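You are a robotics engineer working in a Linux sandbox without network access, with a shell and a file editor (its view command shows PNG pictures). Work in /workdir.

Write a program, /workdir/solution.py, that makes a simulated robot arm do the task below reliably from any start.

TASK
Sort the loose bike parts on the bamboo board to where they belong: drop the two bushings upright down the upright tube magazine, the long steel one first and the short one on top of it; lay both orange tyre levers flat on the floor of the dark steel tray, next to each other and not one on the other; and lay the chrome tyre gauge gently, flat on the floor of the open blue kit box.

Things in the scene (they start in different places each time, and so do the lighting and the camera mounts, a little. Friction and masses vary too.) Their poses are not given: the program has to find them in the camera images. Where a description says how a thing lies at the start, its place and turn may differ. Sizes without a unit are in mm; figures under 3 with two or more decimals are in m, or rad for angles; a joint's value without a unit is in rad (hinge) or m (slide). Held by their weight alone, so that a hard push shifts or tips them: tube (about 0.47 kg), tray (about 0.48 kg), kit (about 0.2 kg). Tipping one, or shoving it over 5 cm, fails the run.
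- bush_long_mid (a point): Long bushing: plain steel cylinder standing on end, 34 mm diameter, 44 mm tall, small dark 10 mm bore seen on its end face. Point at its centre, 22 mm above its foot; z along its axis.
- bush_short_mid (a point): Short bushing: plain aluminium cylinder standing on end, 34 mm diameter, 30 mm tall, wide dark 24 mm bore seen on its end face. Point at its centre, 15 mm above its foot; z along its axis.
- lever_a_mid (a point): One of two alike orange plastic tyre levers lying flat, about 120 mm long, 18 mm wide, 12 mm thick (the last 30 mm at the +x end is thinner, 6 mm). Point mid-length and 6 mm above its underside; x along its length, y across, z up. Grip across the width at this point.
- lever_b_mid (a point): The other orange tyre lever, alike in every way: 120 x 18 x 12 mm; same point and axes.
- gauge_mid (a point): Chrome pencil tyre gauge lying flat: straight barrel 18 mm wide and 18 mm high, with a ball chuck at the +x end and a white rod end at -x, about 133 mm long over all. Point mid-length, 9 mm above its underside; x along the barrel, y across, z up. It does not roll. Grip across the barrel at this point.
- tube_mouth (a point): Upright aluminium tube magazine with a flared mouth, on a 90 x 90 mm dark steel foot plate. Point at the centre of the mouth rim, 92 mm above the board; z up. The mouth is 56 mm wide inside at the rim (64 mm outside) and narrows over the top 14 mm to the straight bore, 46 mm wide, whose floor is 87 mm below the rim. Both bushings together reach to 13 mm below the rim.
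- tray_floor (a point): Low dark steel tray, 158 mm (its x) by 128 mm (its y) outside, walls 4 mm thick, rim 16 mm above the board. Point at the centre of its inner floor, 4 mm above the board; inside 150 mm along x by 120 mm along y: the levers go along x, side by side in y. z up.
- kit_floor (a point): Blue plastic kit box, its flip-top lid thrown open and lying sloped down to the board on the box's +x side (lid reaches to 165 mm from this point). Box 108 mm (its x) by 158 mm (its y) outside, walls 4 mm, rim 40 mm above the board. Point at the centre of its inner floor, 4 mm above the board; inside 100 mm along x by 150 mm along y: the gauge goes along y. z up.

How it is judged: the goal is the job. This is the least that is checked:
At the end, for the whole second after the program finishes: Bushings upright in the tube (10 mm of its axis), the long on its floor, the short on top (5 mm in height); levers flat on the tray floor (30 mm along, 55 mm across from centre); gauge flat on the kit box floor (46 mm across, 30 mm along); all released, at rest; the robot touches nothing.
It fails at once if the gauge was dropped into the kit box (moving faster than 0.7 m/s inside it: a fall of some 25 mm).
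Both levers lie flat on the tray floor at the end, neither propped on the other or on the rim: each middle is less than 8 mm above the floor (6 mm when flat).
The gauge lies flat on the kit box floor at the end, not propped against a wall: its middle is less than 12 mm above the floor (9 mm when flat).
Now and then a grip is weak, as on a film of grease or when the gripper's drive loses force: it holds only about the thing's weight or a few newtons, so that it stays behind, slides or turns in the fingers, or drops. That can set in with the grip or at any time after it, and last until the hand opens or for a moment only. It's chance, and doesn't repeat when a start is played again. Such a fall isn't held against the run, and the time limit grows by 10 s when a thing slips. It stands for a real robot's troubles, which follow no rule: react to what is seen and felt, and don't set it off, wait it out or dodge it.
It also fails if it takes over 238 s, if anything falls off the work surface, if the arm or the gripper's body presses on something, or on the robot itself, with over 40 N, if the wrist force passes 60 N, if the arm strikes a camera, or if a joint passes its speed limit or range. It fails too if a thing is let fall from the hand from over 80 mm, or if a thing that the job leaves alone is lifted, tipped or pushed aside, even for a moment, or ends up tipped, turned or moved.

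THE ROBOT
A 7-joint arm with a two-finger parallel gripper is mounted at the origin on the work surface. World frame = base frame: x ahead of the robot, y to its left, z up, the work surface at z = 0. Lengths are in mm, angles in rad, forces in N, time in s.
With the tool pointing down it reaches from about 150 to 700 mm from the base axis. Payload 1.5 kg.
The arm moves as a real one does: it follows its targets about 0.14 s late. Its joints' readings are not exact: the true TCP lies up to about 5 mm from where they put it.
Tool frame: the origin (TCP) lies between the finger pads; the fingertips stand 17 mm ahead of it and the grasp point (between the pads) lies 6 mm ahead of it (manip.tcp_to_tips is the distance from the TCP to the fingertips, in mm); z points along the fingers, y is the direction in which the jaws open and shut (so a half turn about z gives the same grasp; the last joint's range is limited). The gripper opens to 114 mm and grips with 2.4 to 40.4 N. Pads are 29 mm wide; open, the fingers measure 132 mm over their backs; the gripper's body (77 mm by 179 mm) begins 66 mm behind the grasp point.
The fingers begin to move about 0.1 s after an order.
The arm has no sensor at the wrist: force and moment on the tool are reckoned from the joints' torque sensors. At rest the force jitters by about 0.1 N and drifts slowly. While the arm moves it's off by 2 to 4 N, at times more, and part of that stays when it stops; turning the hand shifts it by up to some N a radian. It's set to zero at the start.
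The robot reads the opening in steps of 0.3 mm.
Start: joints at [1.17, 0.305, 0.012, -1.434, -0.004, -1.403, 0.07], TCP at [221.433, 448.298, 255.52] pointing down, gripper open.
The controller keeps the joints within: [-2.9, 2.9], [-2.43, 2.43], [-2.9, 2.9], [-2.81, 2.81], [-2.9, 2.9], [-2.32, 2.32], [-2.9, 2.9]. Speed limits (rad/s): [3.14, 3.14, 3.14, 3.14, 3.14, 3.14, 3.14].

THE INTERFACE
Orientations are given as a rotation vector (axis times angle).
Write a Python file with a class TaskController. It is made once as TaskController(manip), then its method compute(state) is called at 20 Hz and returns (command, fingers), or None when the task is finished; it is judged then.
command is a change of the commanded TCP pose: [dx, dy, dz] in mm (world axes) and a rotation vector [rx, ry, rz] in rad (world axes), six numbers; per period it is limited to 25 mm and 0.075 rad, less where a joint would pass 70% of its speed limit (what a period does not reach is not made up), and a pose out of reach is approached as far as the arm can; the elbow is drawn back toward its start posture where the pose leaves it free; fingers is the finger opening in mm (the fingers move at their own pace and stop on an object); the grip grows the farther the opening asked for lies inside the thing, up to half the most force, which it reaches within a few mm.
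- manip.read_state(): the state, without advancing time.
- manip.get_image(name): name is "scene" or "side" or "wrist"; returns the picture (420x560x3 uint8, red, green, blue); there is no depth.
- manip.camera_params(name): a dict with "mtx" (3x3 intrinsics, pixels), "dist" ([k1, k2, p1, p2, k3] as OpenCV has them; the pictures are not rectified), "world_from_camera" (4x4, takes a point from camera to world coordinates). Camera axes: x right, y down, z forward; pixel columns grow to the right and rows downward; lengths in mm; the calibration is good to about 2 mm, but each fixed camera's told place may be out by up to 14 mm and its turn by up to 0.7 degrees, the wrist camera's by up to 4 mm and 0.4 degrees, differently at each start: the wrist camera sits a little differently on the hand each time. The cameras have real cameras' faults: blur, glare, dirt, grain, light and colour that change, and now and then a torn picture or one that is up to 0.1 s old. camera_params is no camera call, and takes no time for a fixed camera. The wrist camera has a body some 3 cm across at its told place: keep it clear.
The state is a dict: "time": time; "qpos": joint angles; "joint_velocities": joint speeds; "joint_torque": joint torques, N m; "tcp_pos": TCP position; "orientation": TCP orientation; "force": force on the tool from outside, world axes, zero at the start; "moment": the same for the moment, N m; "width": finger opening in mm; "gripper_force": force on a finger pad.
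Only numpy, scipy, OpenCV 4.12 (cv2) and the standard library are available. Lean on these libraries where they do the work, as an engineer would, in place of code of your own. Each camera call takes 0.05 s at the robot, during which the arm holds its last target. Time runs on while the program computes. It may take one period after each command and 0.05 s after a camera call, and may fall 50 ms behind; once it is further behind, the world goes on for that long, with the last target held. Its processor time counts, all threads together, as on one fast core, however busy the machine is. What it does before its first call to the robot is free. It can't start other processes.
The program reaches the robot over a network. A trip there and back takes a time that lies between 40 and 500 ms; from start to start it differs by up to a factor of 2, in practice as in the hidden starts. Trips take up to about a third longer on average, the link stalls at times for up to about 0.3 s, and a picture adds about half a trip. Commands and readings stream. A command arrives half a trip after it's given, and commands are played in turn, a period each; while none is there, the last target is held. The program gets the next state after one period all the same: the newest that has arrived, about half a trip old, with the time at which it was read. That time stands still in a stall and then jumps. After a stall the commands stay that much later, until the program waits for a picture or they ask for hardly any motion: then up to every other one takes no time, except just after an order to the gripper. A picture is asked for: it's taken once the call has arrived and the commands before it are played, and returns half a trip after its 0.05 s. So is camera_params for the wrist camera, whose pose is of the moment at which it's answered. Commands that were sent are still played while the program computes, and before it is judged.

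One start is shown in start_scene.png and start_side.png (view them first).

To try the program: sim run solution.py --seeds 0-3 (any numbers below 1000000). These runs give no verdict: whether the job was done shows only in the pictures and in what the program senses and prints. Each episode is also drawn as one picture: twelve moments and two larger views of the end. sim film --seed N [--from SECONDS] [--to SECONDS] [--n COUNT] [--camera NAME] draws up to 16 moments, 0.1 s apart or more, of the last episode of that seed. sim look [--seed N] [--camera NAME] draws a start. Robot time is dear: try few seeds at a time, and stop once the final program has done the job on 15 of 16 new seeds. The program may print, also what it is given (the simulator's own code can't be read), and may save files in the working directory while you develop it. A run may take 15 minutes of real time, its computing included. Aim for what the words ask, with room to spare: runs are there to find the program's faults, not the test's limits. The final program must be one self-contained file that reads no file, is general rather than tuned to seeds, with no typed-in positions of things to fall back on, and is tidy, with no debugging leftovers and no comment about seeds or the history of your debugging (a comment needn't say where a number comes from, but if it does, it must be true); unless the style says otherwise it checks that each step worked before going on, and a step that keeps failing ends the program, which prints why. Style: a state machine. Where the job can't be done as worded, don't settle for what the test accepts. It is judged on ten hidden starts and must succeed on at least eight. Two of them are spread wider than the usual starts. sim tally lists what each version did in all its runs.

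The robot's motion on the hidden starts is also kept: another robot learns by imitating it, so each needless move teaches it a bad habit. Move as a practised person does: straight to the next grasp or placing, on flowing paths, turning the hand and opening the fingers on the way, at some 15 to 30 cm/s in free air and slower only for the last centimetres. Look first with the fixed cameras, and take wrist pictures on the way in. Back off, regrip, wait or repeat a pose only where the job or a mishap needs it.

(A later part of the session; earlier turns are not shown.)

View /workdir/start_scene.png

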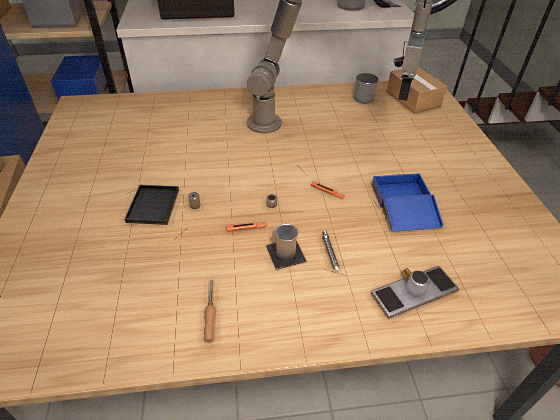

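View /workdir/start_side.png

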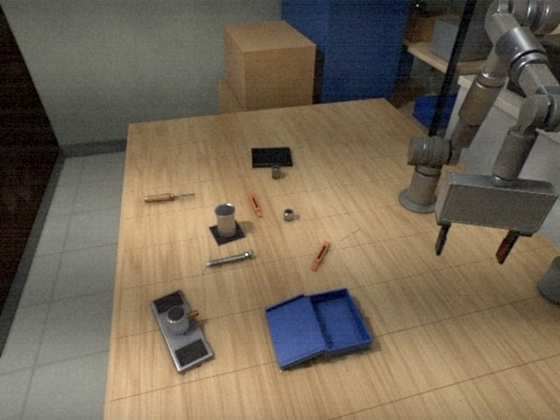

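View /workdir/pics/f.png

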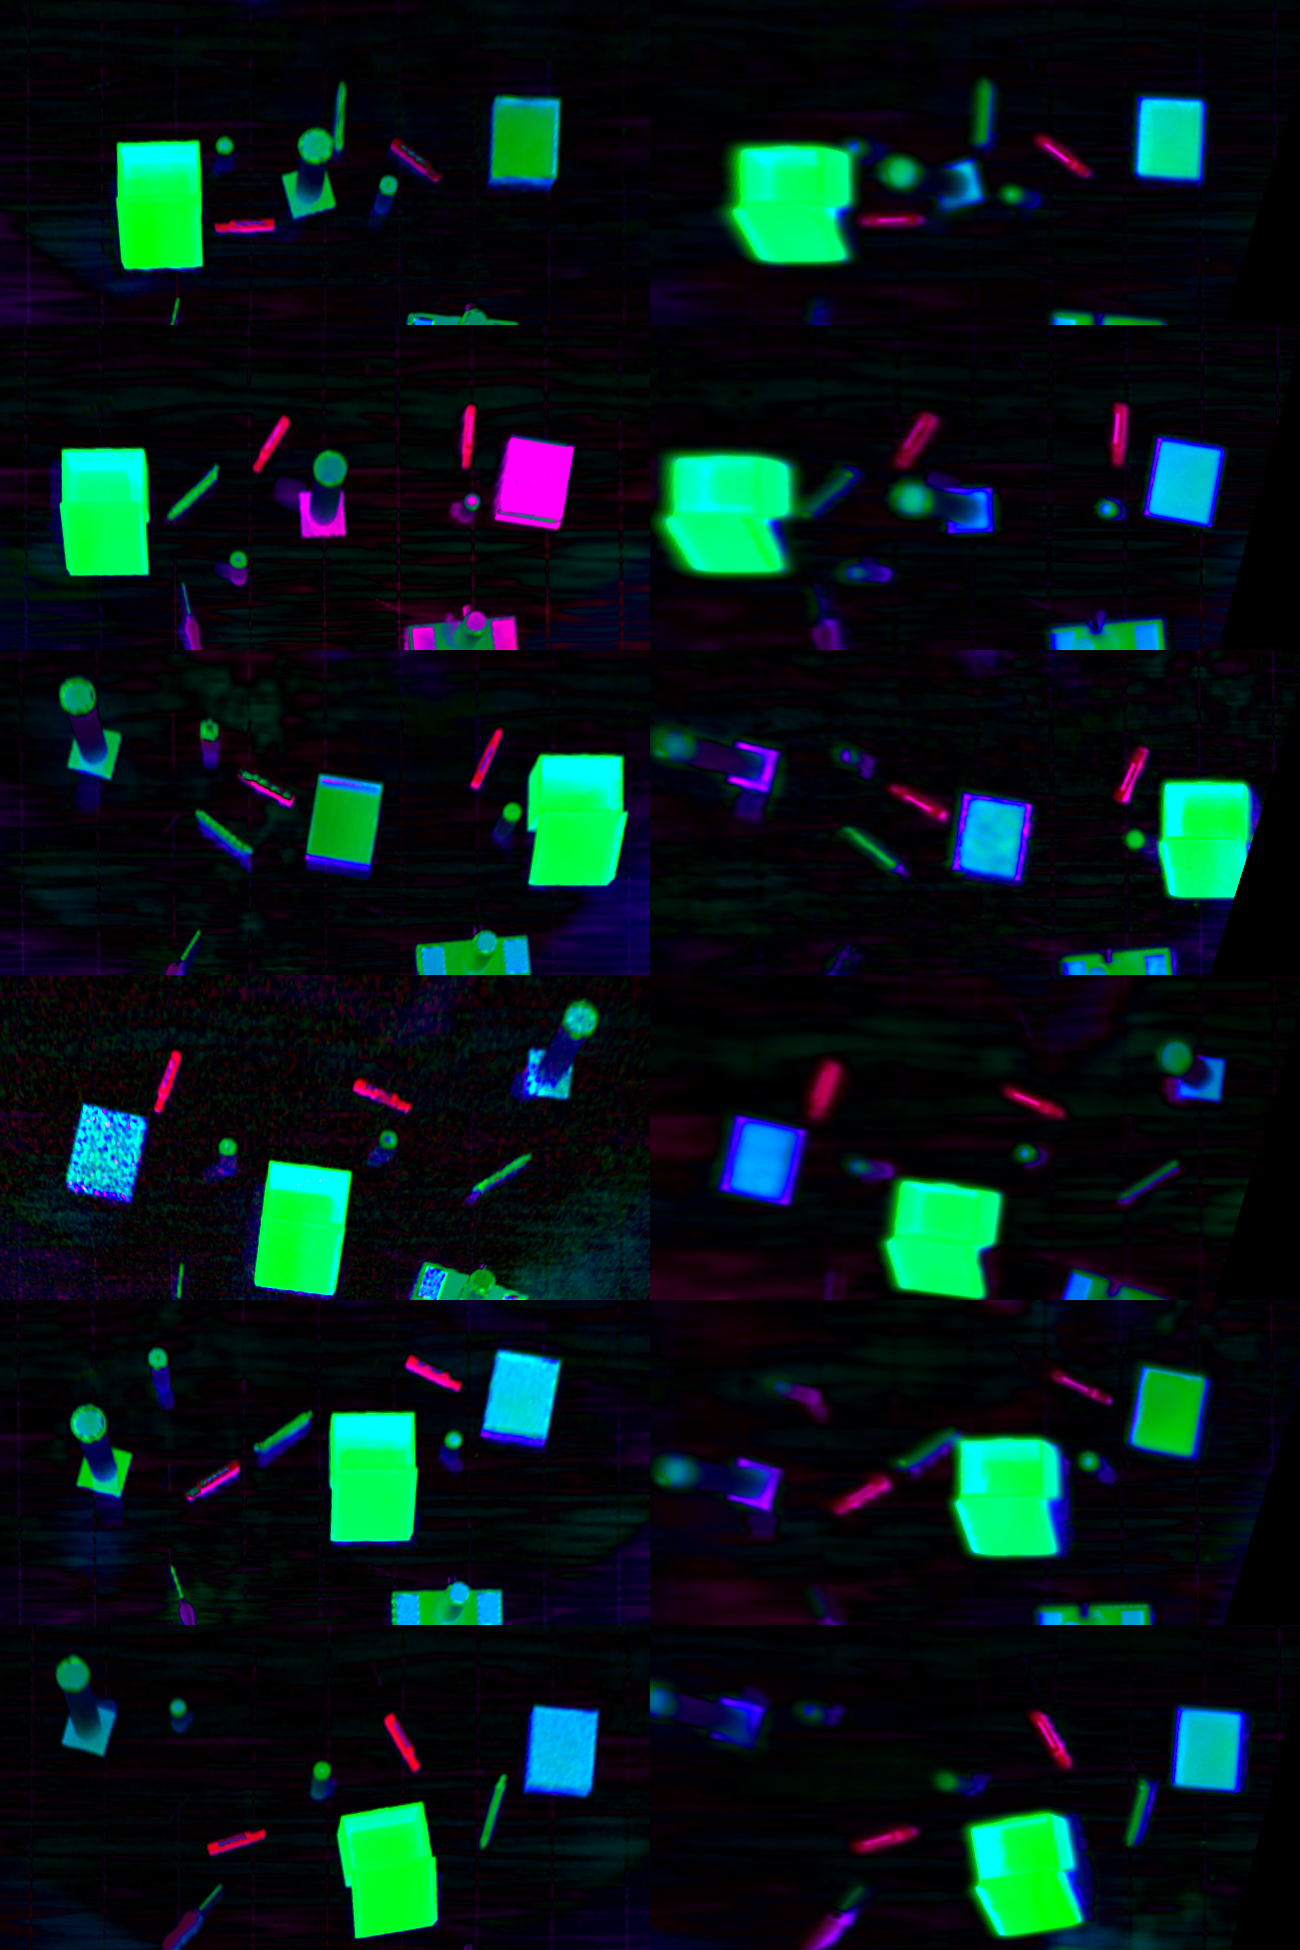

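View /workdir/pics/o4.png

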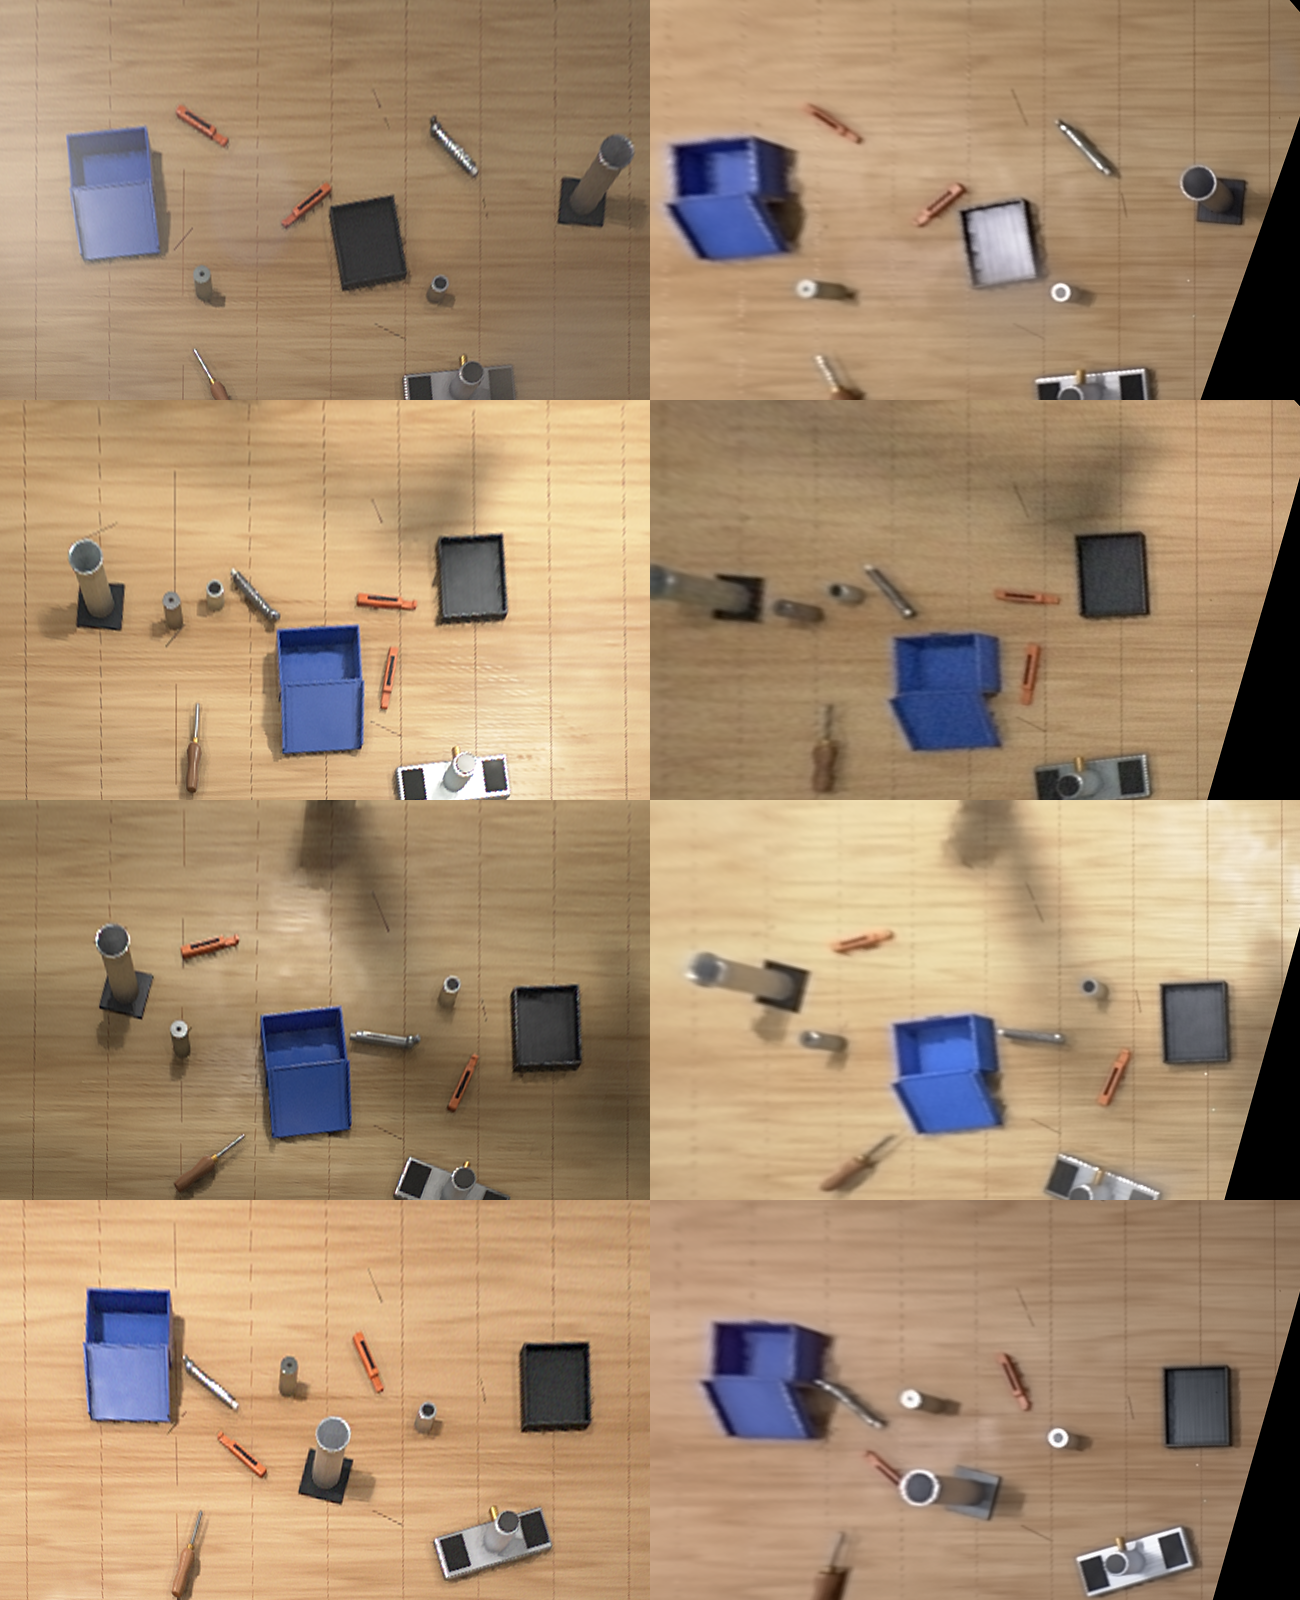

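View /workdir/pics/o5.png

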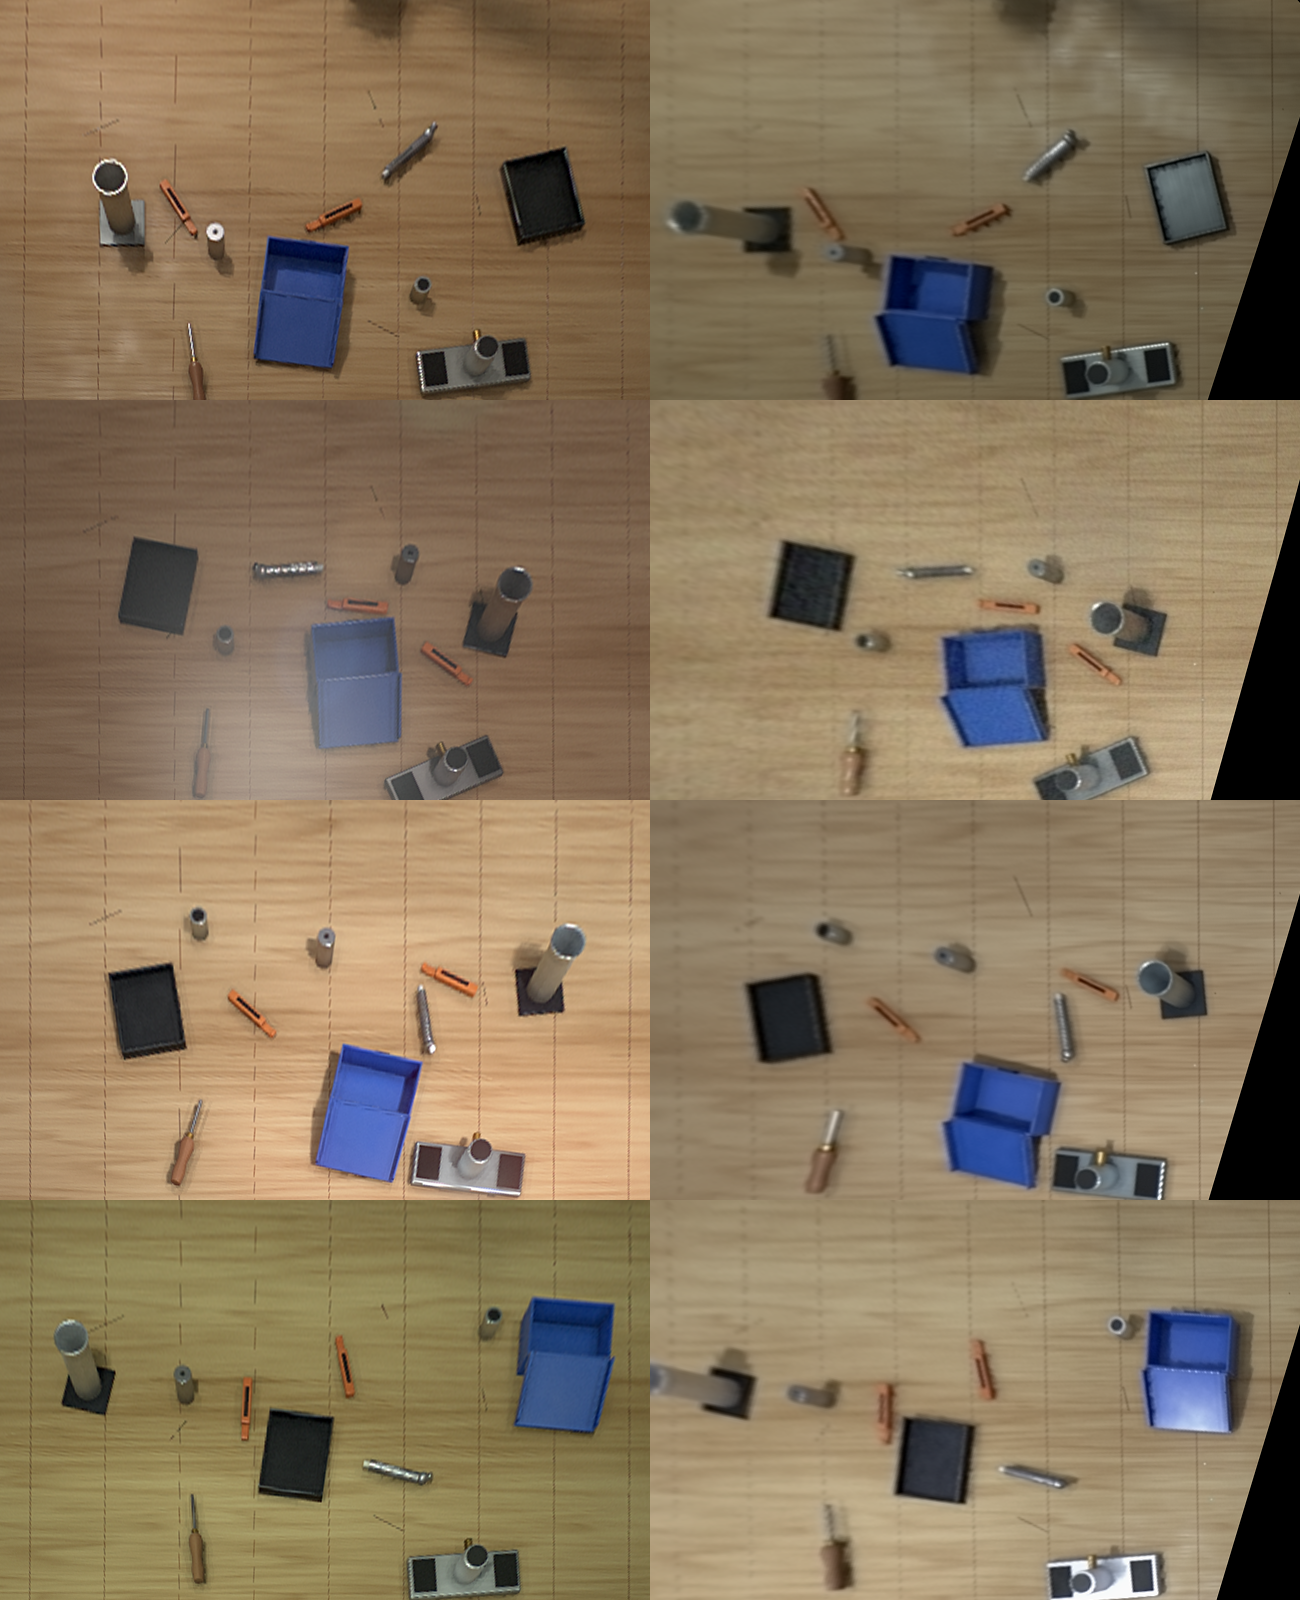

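```bash
cd /workdir; cat > p1.py <<'E'
"""Sort bike parts: bushings into the tube, tyre levers into the tray, gauge into the kit box.

The two fixed cameras survey the board once.  Each part is then fetched and delivered by a
state machine that takes one wrist picture on the way in to every grasp and every placing.
Lengths are in mm, angles in rad, forces in N and times in s.
"""
import enum
import itertools
from dataclasses import dataclass, replace

import cv2
import numpy as np
from scipy import ndimage, optimize
from scipy.spatial.transform import Rotation

cv2.setNumThreads(1)

# ---------------------------------------------------------------------------------- things


@dataclass(frozen=True)
class Kind:
    """Outline and looks of a thing.  A round one has its diameter as length and width."""
    name: str
    length: float
    width: float
    height: float
    colour: str        # the evidence map in which it shows
    seen_at: float     # height of the plane in which its outline is matched
    round: bool = False


LONG_BUSH = Kind("long bushing", 34, 34, 44, "grey", 44, True)
SHORT_BUSH = Kind("short bushing", 34, 34, 30, "grey", 30, True)
LEVER = Kind("tyre lever", 120, 18, 12, "orange", 7)
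GAUGE = Kind("tyre gauge", 133, 18, 18, "grey", 12)
TUBE = Kind("tube", 64, 64, 92, "grey", 92, True)
TUBE_FOOT = Kind("tube foot", 100, 100, 5, "steel", 5, True)
TRAY = Kind("tray", 158, 128, 16, "steel", 10)
KIT = Kind("kit box", 108, 158, 40, "blue", 40)
KIT_AND_LID = Kind("kit box and lid", 219, 158, 40, "blue", 20)
BUSHINGS = (LONG_BUSH, SHORT_BUSH)
BORE = {LONG_BUSH: 10.0, SHORT_BUSH: 24.0, TUBE: 56.0}
LID_REACH = 165.0
FLOOR = 4.0            # inner floors of the tray and the kit box


@dataclass(eq=False)
class Thing:
    kind: Kind
    xy: np.ndarray
    yaw: float = 0.0
    score: float = 0.0

    def to_world(self, points):
        points = np.array(points, float)
        points[..., :2] = points[..., :2] @ turn(self.yaw).T + self.xy
        return points

    def to_local(self, xy):
        return (np.asarray(xy) - self.xy) @ turn(self.yaw)

    def solids(self):
        """Corner points of the convex pieces that make up the thing."""
        kind = self.kind
        if kind is TUBE:
            pieces = [prism(circle(64), 0, 5), np.vstack([prism(circle(27), 0), prism(circle(32), 92)])]
        elif kind.round:
            pieces = [prism(circle(kind.width / 2), 0, kind.height)]
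        else:
            pieces = [prism(rectangle(kind.length, kind.width), 0, kind.height)]
        if kind is KIT:
            profile = ((kind.length / 2, 36), (kind.length / 2 + 4, 48), (LID_REACH, 10), (LID_REACH - 4, 0))
            pieces.append([(x, side * kind.width / 2, z) for x, z in profile for side in (-1, 1)])
        return [self.to_world(piece) for piece in pieces]


def turn(angle):
    c, s = np.cos(angle), np.sin(angle)
    return np.array([[c, -s], [s, c]])


def wrap(angle, period=2 * np.pi):
    return (angle + period / 2) % period - period / 2


def circle(radius, count=24):
    angles = np.linspace(0, 2 * np.pi, count, endpoint=False)
    return radius * np.column_stack([np.cos(angles), np.sin(angles)])


def rectangle(length, width):
    return np.array([(1, 1), (-1, 1), (-1, -1), (1, -1)]) * (length / 2, width / 2)


def prism(outline, *heights):
    return np.vstack([np.column_stack([outline, np.full(len(outline), z)]) for z in heights])


# ---------------------------------------------------------------------------------- vision


@dataclass(frozen=True)
class Grid:
    """A raster on a level plane: columns run along world x, rows along world y."""
    origin: tuple
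    step: float
    size: tuple

    @classmethod
    def around(cls, xy, reach, step):
        half = int(reach / step)
        return cls(tuple(np.asarray(xy) - half * step), step, (2 * half + 1,) * 2)

    def points(self):
        return np.dstack(np.meshgrid(*map(np.arange, self.size))) * self.step + self.origin


WORK_GRID = Grid((0.0, -840.0), 3.0, (300, 560))
WORK_RADII = (200.0, 760.0)
WORK_BEARING = 1.25


class View:
    """A picture with its camera, and maps of where its colour differs from the board's."""

    def __init__(self, image, params, pose=None):
        self.image = image
        self.mtx = np.asarray(params["mtx"], float)
        self.dist = np.asarray(params["dist"], float)
        self.pose = np.array(params["world_from_camera"] if pose is None else pose, float)
        self.free = np.ones(image.shape[:2], np.float32)    # 0 where hidden or accounted for
        self.maps = {}

    def project(self, points):
        local = (np.asarray(points, float) - self.pose[:3, 3]) @ self.pose[:3, :3]
        return cv2.projectPoints(local, np.zeros(3), np.zeros(3), self.mtx, self.dist)[0][:, 0]

    def rectify(self, layer, grid, z):
        """The picture layer as it falls on the grid at height z."""
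        plane = np.column_stack([(grid.step, 0, 0), (0, grid.step, 0), (*grid.origin, z) - self.pose[:3, 3]])
        grid_from_camera = np.linalg.inv(self.pose[:3, :3].T @ plane)
        maps = cv2.initUndistortRectifyMap(self.mtx, self.dist, grid_from_camera, np.eye(3), grid.size,
                                           cv2.CV_32FC1)
        return cv2.remap(layer, *maps, cv2.INTER_LINEAR)

    def silhouette(self, solids, grow=0):
        mask = np.zeros(self.free.shape, np.uint8)
        for solid in solids:
            if ((solid - self.pose[:3, 3]) @ self.pose[:3, 2]).min() > 10:
                hull = cv2.convexHull(np.round(16 * self.project(solid)).astype(np.int32))
                cv2.fillConvexPoly(mask, hull, 1, shift=4)
        return cv2.dilate(mask, None, iterations=grow) > 0

    def hide(self, solids, grow=2):
        self.free[self.silhouette(solids, grow)] = 0

    def classify(self, board):
        """Fill the evidence maps (0 to 1); `board` masks pixels that are mostly bare board."""
        log = np.log(cv2.GaussianBlur(self.image.astype(np.float32), (0, 0), 0.7) + 6)
        tones = cv2.transform(log, np.array([[1, 0, -1], [1, -1, 0], [1 / 3, 1 / 3, 1 / 3]]))
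        coarse = cv2.resize(tones, None, fx=0.25, fy=0.25, interpolation=cv2.INTER_AREA)
        board = cv2.resize(board.astype(np.float32), coarse.shape[1::-1], interpolation=cv2.INTER_AREA) > 0.99
        wood = np.median(coarse[board], axis=0)
        for slack in (1.6, 1.0, 0.8):
            bare = board & (np.abs(coarse - wood) < slack * np.array([0.12, 0.06, 0.35])).all(axis=2)
            bare = np.dstack([bare.astype(np.float32)] * 3)
            wood = ((cv2.GaussianBlur(coarse * bare, (0, 0), 4) + 1e-3 * wood)
                    / (cv2.GaussianBlur(bare, (0, 0), 4) + 1e-3))
        warmth, redness, light = cv2.split(tones - cv2.resize(wood, tones.shape[1::-1]))
        grey = ramp(-warmth, 0.05, 0.3)
        blue = ramp(log[..., 2] - log[..., 1], 0.08, 0.25) * ramp(-tones[..., 0], 0.1, 0.35)
        self.log = log
        self.maps = {"grey": grey, "blue": blue, "light": light,
                     "steel": np.maximum(grey, ramp(-light, 0.4, 0.8)),
                     "orange": ramp(redness, 0.06, 0.25) * ramp(light, -1.3, -0.8)}

    def match(self, kind, grid, yaws):
        """For each yaw, a map of how well the kind's outline fits its colour's evidence."""
        layer = self.maps[kind.colour] * self.free + 0.15 * (1 - self.free)
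        plane = self.rectify(layer, grid, kind.seen_at)
        return np.array([cv2.filter2D(plane, -1, outline_kernel(kind, yaw, grid.step)) for yaw in yaws])


def ramp(value, low, high):
    return np.clip((value - low) / (high - low), 0, 1)


def outline_distance(kind, local):
    """Signed distance of points, given in the thing's frame, from its outline."""
    if kind.round:
        return np.linalg.norm(local, axis=-1) - kind.width / 2
    return np.maximum(np.abs(local[..., 0]) - kind.length / 2, np.abs(local[..., 1]) - kind.width / 2)


def outline_kernel(kind, yaw, step):
    """Filter giving the mean inside the outline less the mean in a band around it."""
    reach = np.hypot(kind.length, 0 if kind.round else kind.width) / 2 + 20
    distance = outline_distance(kind, Grid.around((0, 0), reach, step).points() @ turn(yaw))
    inside = ramp(-distance, -step / 2, step / 2)
    band = ramp(distance, 0, 4) * ramp(-distance, -16, -10)
    return (inside / inside.sum() - band / band.sum()).astype(np.float32)


def board_view(image, params, hidden=()):
    """A fixed camera's view, classified against the board within the arm's reach."""
    view = View(image, params)
    view.hide(hidden)
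    bearings = np.linspace(-WORK_BEARING, WORK_BEARING, 20)
    arc = np.column_stack([np.cos(bearings), np.sin(bearings)])
    sector = view.project(prism(np.vstack([(WORK_RADII[1] + 60) * arc, WORK_RADII[0] * arc[::-1]]), 0))
    view.classify(cv2.fillPoly(np.zeros_like(view.free), [sector.astype(np.int32)], 1) * view.free)
    return view


def search(views, kind, slack, allowed=None):
    """Where all views together see the kind best, as one sighting per view.

    The views may each be out by `slack`.
    """
    yaws = [0.0] if kind.round else np.arange(0, np.pi, np.pi / 24 if kind.width < 40 else np.pi / 16)
    points = WORK_GRID.points()
    radius = np.linalg.norm(points, axis=2)
    area = ((radius > WORK_RADII[0]) & (radius < WORK_RADII[1] + 50 * (kind is KIT_AND_LID))
            & (np.abs(np.arctan2(points[..., 1], points[..., 0])) < WORK_BEARING))
    if allowed is not None:
        area &= allowed(points)
    scores = [view.match(kind, WORK_GRID, yaws) for view in views]
    if kind is TUBE:
        feet = [cv2.dilate(view.match(TUBE_FOOT, WORK_GRID, yaws)[0], None, iterations=3) for view in views]
        scores = [np.sqrt(mouth.clip(0) * foot.clip(0)) for mouth, foot in zip(scores, feet)]
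    window = cv2.getStructuringElement(cv2.MORPH_ELLIPSE, (2 * round(slack / WORK_GRID.step) + 1,) * 2)
    joint = sum(cv2.dilate(score.max(axis=0), window) for score in scores)
    centre = points[np.unravel_index(np.argmax(joint * area), joint.shape)]
    near = np.linalg.norm(points - centre, axis=2) <= slack + WORK_GRID.step
    sightings = []
    for score in scores:
        local = score[:, near]
        best_yaw, best_point = np.unravel_index(np.argmax(local), local.shape)
        sightings.append(Thing(kind, points[near][best_point], yaws[best_yaw], float(local.max())))
    return sightings


def merge(sightings):
    """One thing from several sightings of it; the clearer ones count more."""
    weights = np.array([max(seen.score, 0.01) for seen in sightings]) ** 3
    best = sightings[np.argmax(weights)]
    return Thing(best.kind, np.average([seen.xy for seen in sightings], axis=0, weights=weights),
                 best.yaw + np.average([wrap(seen.yaw - best.yaw, np.pi) for seen in sightings], weights=weights),
                 float(np.mean([seen.score for seen in sightings])))


def fit_kit(view, guess):
    """Fit the silhouette of the box and its lid to the blue in a view."""
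    gain = (view.maps["blue"] - 0.5) * view.free

    def misfit(pose):
        return -gain[view.silhouette(Thing(KIT, pose[:2], pose[2] / 100).solids())].sum()

    start = np.array([*guess.xy, 100 * guess.yaw])
    fit = optimize.minimize(misfit, start, method="Nelder-Mead", options={
        "initial_simplex": start + np.vstack([np.zeros(3), 10 * np.eye(3)]), "xatol": 0.7, "fatol": 5,
        "maxfev": 90})
    kit = Thing(KIT, fit.x[:2], fit.x[2] / 100)
    covered = view.silhouette(kit.solids()) & (view.free > 0)
    kit.score = float(view.maps["blue"][covered].sum() / max(covered.sum(), 1))
    return kit


def search_kit(views, slack):
    """Sightings of the kit box; the better silhouette tells at which end the lid is."""
    blobs = search(views, KIT_AND_LID, slack)
    outward = wrap(merge(blobs).yaw, np.pi)
    shift = (KIT_AND_LID.length - KIT.length) / 2
    options = [[fit_kit(view, Thing(KIT, blob.xy - shift * turn(yaw)[:, 0], yaw)) for view, blob in zip(views, blobs)]
               for yaw in (outward, outward + np.pi)]
    return max(options, key=lambda option: sum(
        (view.maps["blue"] - 0.5)[view.silhouette(kit.solids())].sum() for view, kit in zip(views, option)))


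def register(views, groups):
    """Shift and turn the fixed cameras over the board until they agree on the sighted things."""
    spots = np.array([[seen.xy for seen in group] for group in groups])
    goal = spots.mean(axis=1)
    for index, view in enumerate(views):
        def residual(move, seen=spots[:, index]):
            return (seen @ turn(move[2] / 500).T + move[:2] - goal).ravel()

        move = optimize.least_squares(residual, np.zeros(3), loss="soft_l1", f_scale=2.0).x
        correction = np.eye(4)
        correction[:2, :2], correction[:2, 3] = turn(move[2] / 500), move[:2]
        view.pose = correction @ view.pose
        for group in groups:
            group[index].xy = correction[:2, :2] @ group[index].xy + move[:2]


def bore_darkness(view, seen):
    """How much darker than its rim a bushing's end face is where only the wide bore reaches."""
    grid = Grid.around(seen.xy, 18, 1.0)
    radius = np.linalg.norm(grid.points() - seen.xy, axis=2)
    light = view.rectify(view.maps["light"], grid, seen.kind.seen_at)
    return float(light[(radius > 12) & (radius < 16)].mean() - light[(radius > 5) & (radius < 10)].mean())


def search_bushings(views):
    """Both bushings, told apart by the height of their end faces and the width of their bores."""
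    found = []
    for _ in BUSHINGS:
        first = max((merge(search(views, kind, 3)) for kind in BUSHINGS), key=lambda seen: seen.score)
        groups = [search(views, kind, 3, lambda points: np.linalg.norm(points - first.xy, axis=2) < 28)
                  for kind in BUSHINGS]
        as_long, as_short = map(merge, groups)
        clearest = groups[as_short.score > as_long.score]
        darkness = np.mean([bore_darkness(view, seen) for view, seen in zip(views, clearest)])
        found.append((as_long.score - as_short.score - darkness, as_long, as_short))
        DBG.append((round(as_long.score - as_short.score,2), round(darkness,2)))
        for view, seen in zip(views, clearest):
            view.hide(seen.solids())
    shorter, longer = sorted(found, key=lambda entry: entry[0])
    return [longer[1], shorter[2]]

DBG=[]
def survey(views):
    """Find everything in the fixed views, the large and plain things first."""
    def account_for(group):
        for view, seen in zip(views, group):
            view.hide(seen.solids())
        return group

    groups = [account_for(search_kit(views, 27))]
    groups += [account_for(search(views, kind, 27)) for kind in (TRAY, TUBE, LEVER, LEVER)]
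    register(views, groups)
    groups.append(account_for(search(views, GAUGE, 9)))
    DBG.append([np.linalg.norm(g[0].xy-g[1].xy).round() for g in groups])
    return [merge(group) for group in groups] + search_bushings(views)
E
cat > t1.py <<'E'
import pickle,time,sys
from p1 import *
np.set_printoptions(legacy='1.25')
ims=[]
for s in range(24):
    d=pickle.load(open(f'data/s{s}.pkl','rb')); t=time.process_time(); DBG.clear()
    vs=[board_view(d[n],d[n+'_p']) for n in('scene','side')]
    th=survey(vs)
    print(s,'%.2f'%(time.process_time()-t),[round(x.score,2) for x in th],[int(np.hypot(*x.xy)) for x in th],round(th[0].yaw,2),DBG)
    im=cv2.resize(d['scene'],None,fx=1.2,fy=1.2)
    for x in th:
        for so in x.solids(): cv2.polylines(im,[cv2.convexHull((vs[0].project(so)*1.2).round().astype(np.int32))],True,{LONG_BUSH:(255,0,0),SHORT_BUSH:(0,255,255),GAUGE:(255,0,255)}.get(x.kind,(0,255,0)),1)
    ims.append(im[150:360,50:600])
cv2.imwrite('pics/t.png',np.vstack([np.hstack(ims[i*3:i*3+3]) for i in range(8)])[...,::-1])
E
OPENBLAS_NUM_THREADS=1 python3 t1.py
```

View /workdir/pics/t.png

```text
0 2.42 [0.85, 0.7, 0.61, 0.51, 0.5, 0.76, 0.81, 0.44] [631, 696, 700, 616, 658, 570, 436, 473] 0.05 [[31.0, 13.0, 11.0, 1.0, 18.0, 9.0], (0.19, 0.1), (-0.02, 0.26)]
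1 2.41 [0.93, 0.73, 0.64, 0.66, 0.53, 0.67, 0.83, 0.61] [654, 622, 579, 670, 550, 437, 616, 549] 0.01 [[7.0, 8.0, 4.0, 2.0, 5.0, 4.0], (0.1, -0.04), (-0.14, 0.28)]
2 2.39 [0.9, 0.77, 0.64, 0.7, 0.6, 0.71, 0.84, 0.53] [636, 569, 704, 715, 459, 497, 609, 702] -0.18 [[21.0, 1.0, 8.0, 6.0, 4.0, 9.0], (0.19, 0.06), (-0.03, 0.43)]
3 2.45 [0.91, 0.8, 0.64, 0.78, 0.65, 0.63, 0.55, 0.53] [693, 667, 576, 513, 451, 607, 720, 646] -0.01 [[19.0, 11.0, 2.0, 11.0, 5.0, 18.0], (0.08, 0.09), (-0.17, 0.45)]
4 2.45 [0.93, 0.71, 0.55, 0.75, 0.54, 0.76, 0.87, 0.46] [789, 562, 616, 542, 507, 618, 675, 465] 3.17 [[24.0, 10.0, 5.0, 10.0, 9.0, 7.0], (0.36, -0.0), (0.02, 0.08)]
5 2.50 [0.94, 0.7, 0.59, 0.76, 0.64, 0.58, 0.64, 0.76] [675, 709, 604, 469, 522, 703, 616, 574] -0.14 [[8.0, 15.0, 7.0, 4.0, 11.0, 9.0], (-0.09, 0.39), (0.05, 0.05)]
6 2.52 [0.84, 0.67, 0.63, 0.6, 0.47, 0.64, 0.87, 0.52] [608, 716, 707, 438, 694, 511, 658, 432] 0.17 [[17.0, 13.0, 3.0, 3.0, 3.0, 9.0], (0.18, 0.01), (-0.08, 0.16)]
7 2.46 [0.93, 0.74, 0.67, 0.65, 0.6, 0.78, 0.61, 0.78] [645, 657, 663, 477, 589, 598, 667, 452] -0.1 [[2.0, 8.0, 5.0, 4.0, 0.0, 3.0], (-0.18, 0.43), (-0.04, 0.03)]
8 2.43 [0.91, 0.76, 0.53, 0.5, 0.48, 0.64, 0.83, 0.43] [655, 669, 658, 626, 495, 485, 634, 475] -0.16 [[9.0, 19.0, 10.0, 4.0, 14.0, 3.0], (0.02, 0.04), (-0.09, 0.34)]
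9 2.39 [0.88, 0.75, 0.66, 0.71, 0.51, 0.76, 0.73, 0.73] [669, 673, 674, 454, 581, 586, 486, 466] -0.24 [[12.0, 8.0, 12.0, 11.0, 15.0, 9.0], (-0.13, 0.46), (0.0, 0.04)]
10 2.43 [0.9, 0.73, 0.63, 0.75, 0.51, 0.64, 0.6, 0.68] [688, 706, 678, 466, 677, 475, 540, 593] -0.1 [[6.0, 1.0, 8.0, 3.0, 5.0, 3.0], (-0.18, 0.3), (0.0, 0.0)]
11 2.26 [0.93, 0.73, 0.61, 0.63, 0.58, 0.62, 0.52, 0.87] [537, 574, 709, 425, 622, 492, 500, 576] -0.01 [[7.0, 10.0, 4.0, 4.0, 1.0, 7.0], (-0.18, 0.53), (0.03, 0.03)]
12 2.23 [0.89, 0.76, 0.66, 0.59, 0.54, 0.82, 0.67, 0.78] [687, 594, 686, 456, 531, 642, 625, 724] 0.01 [[14.0, 10.0, 11.0, 3.0, 1.0, 7.0], (-0.04, 0.38), (0.17, -0.11)]
13 2.24 [0.95, 0.75, 0.66, 0.71, 0.54, 0.78, 0.68, 0.58] [580, 614, 682, 652, 468, 470, 439, 709] 0.14 [[10.0, 4.0, 3.0, 4.0, 4.0, 0.0], (-0.0, 0.01), (-0.07, 0.26)]
14 2.14 [0.89, 0.72, 0.65, 0.74, 0.64, 0.81, 0.65, 0.6] [654, 679, 715, 435, 591, 691, 573, 689] -0.22 [[2.0, 13.0, 2.0, 7.0, 8.0, 11.0], (0.04, 0.05), (-0.13, 0.24)]
15 2.12 [0.93, 0.7, 0.55, 0.81, 0.73, 0.79, 0.75, 0.49] [660, 654, 618, 461, 657, 667, 531, 487] 0.19 [[4.0, 2.0, 9.0, 4.0, 6.0, 3.0], (0.09, -0.01), (-0.05, 0.2)]
16 2.17 [0.7, 0.73, 0.67, 0.66, 0.61, 0.76, 0.8, 0.8] [709, 589, 711, 440, 515, 474, 730, 718] 3.18 [[37.0, 17.0, 8.0, 4.0, 4.0, 3.0], (0.2, -0.03), (-0.17, 0.33)]
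17 2.04 [0.93, 0.7, 0.61, 0.76, 0.71, 0.64, 0.63, 0.66] [637, 542, 679, 518, 665, 516, 618, 548] 0.04 [[9.0, 7.0, 13.0, 2.0, 3.0, 9.0], (-0.19, 0.23), (0.06, 0.01)]
18 2.02 [0.91, 0.8, 0.62, 0.76, 0.71, 0.74, 0.67, 0.79] [602, 708, 617, 720, 452, 594, 655, 550] 0.11 [[9.0, 6.0, 9.0, 1.0, 6.0, 3.0], (-0.16, 0.46), (0.01, -0.02)]
19 1.99 [0.86, 0.72, 0.65, 0.71, 0.5, 0.64, 0.82, 0.78] [555, 676, 670, 456, 652, 547, 500, 596] -0.02 [[3.0, 2.0, 3.0, 10.0, 6.0, 0.0], (0.15, 0.02), (-0.06, 0.44)]
20 2.03 [0.94, 0.66, 0.63, 0.7, 0.53, 0.74, 0.77, 0.85] [671, 650, 688, 541, 604, 446, 644, 717] -0.13 [[14.0, 7.0, 4.0, 7.0, 4.0, 9.0], (-0.03, 0.66), (0.21, -0.04)]
21 2.09 [0.74, 0.73, 0.62, 0.58, 0.45, 0.58, 0.7, 0.47] [626, 576, 650, 676, 519, 455, 480, 624] 0.08 [[11.0, 19.0, 2.0, 8.0, 4.0, 4.0], (0.07, 0.05), (-0.15, 0.22)]
22 2.03 [0.95, 0.72, 0.66, 0.72, 0.71, 0.73, 0.74, 0.53] [698, 641, 643, 557, 525, 585, 426, 448] -0.22 [[7.0, 11.0, 6.0, 2.0, 1.0, 4.0], (0.14, 0.09), (-0.1, 0.33)]
23 2.20 [0.93, 0.75, 0.67, 0.75, 0.68, 0.8, 0.69, 0.83] [605, 622, 679, 440, 549, 667, 573, 481] -0.08 [[13.0, 5.0, 3.0, 1.0, 3.0, 6.0], (-0.1, 0.54), (0.08, 0.06)]
```

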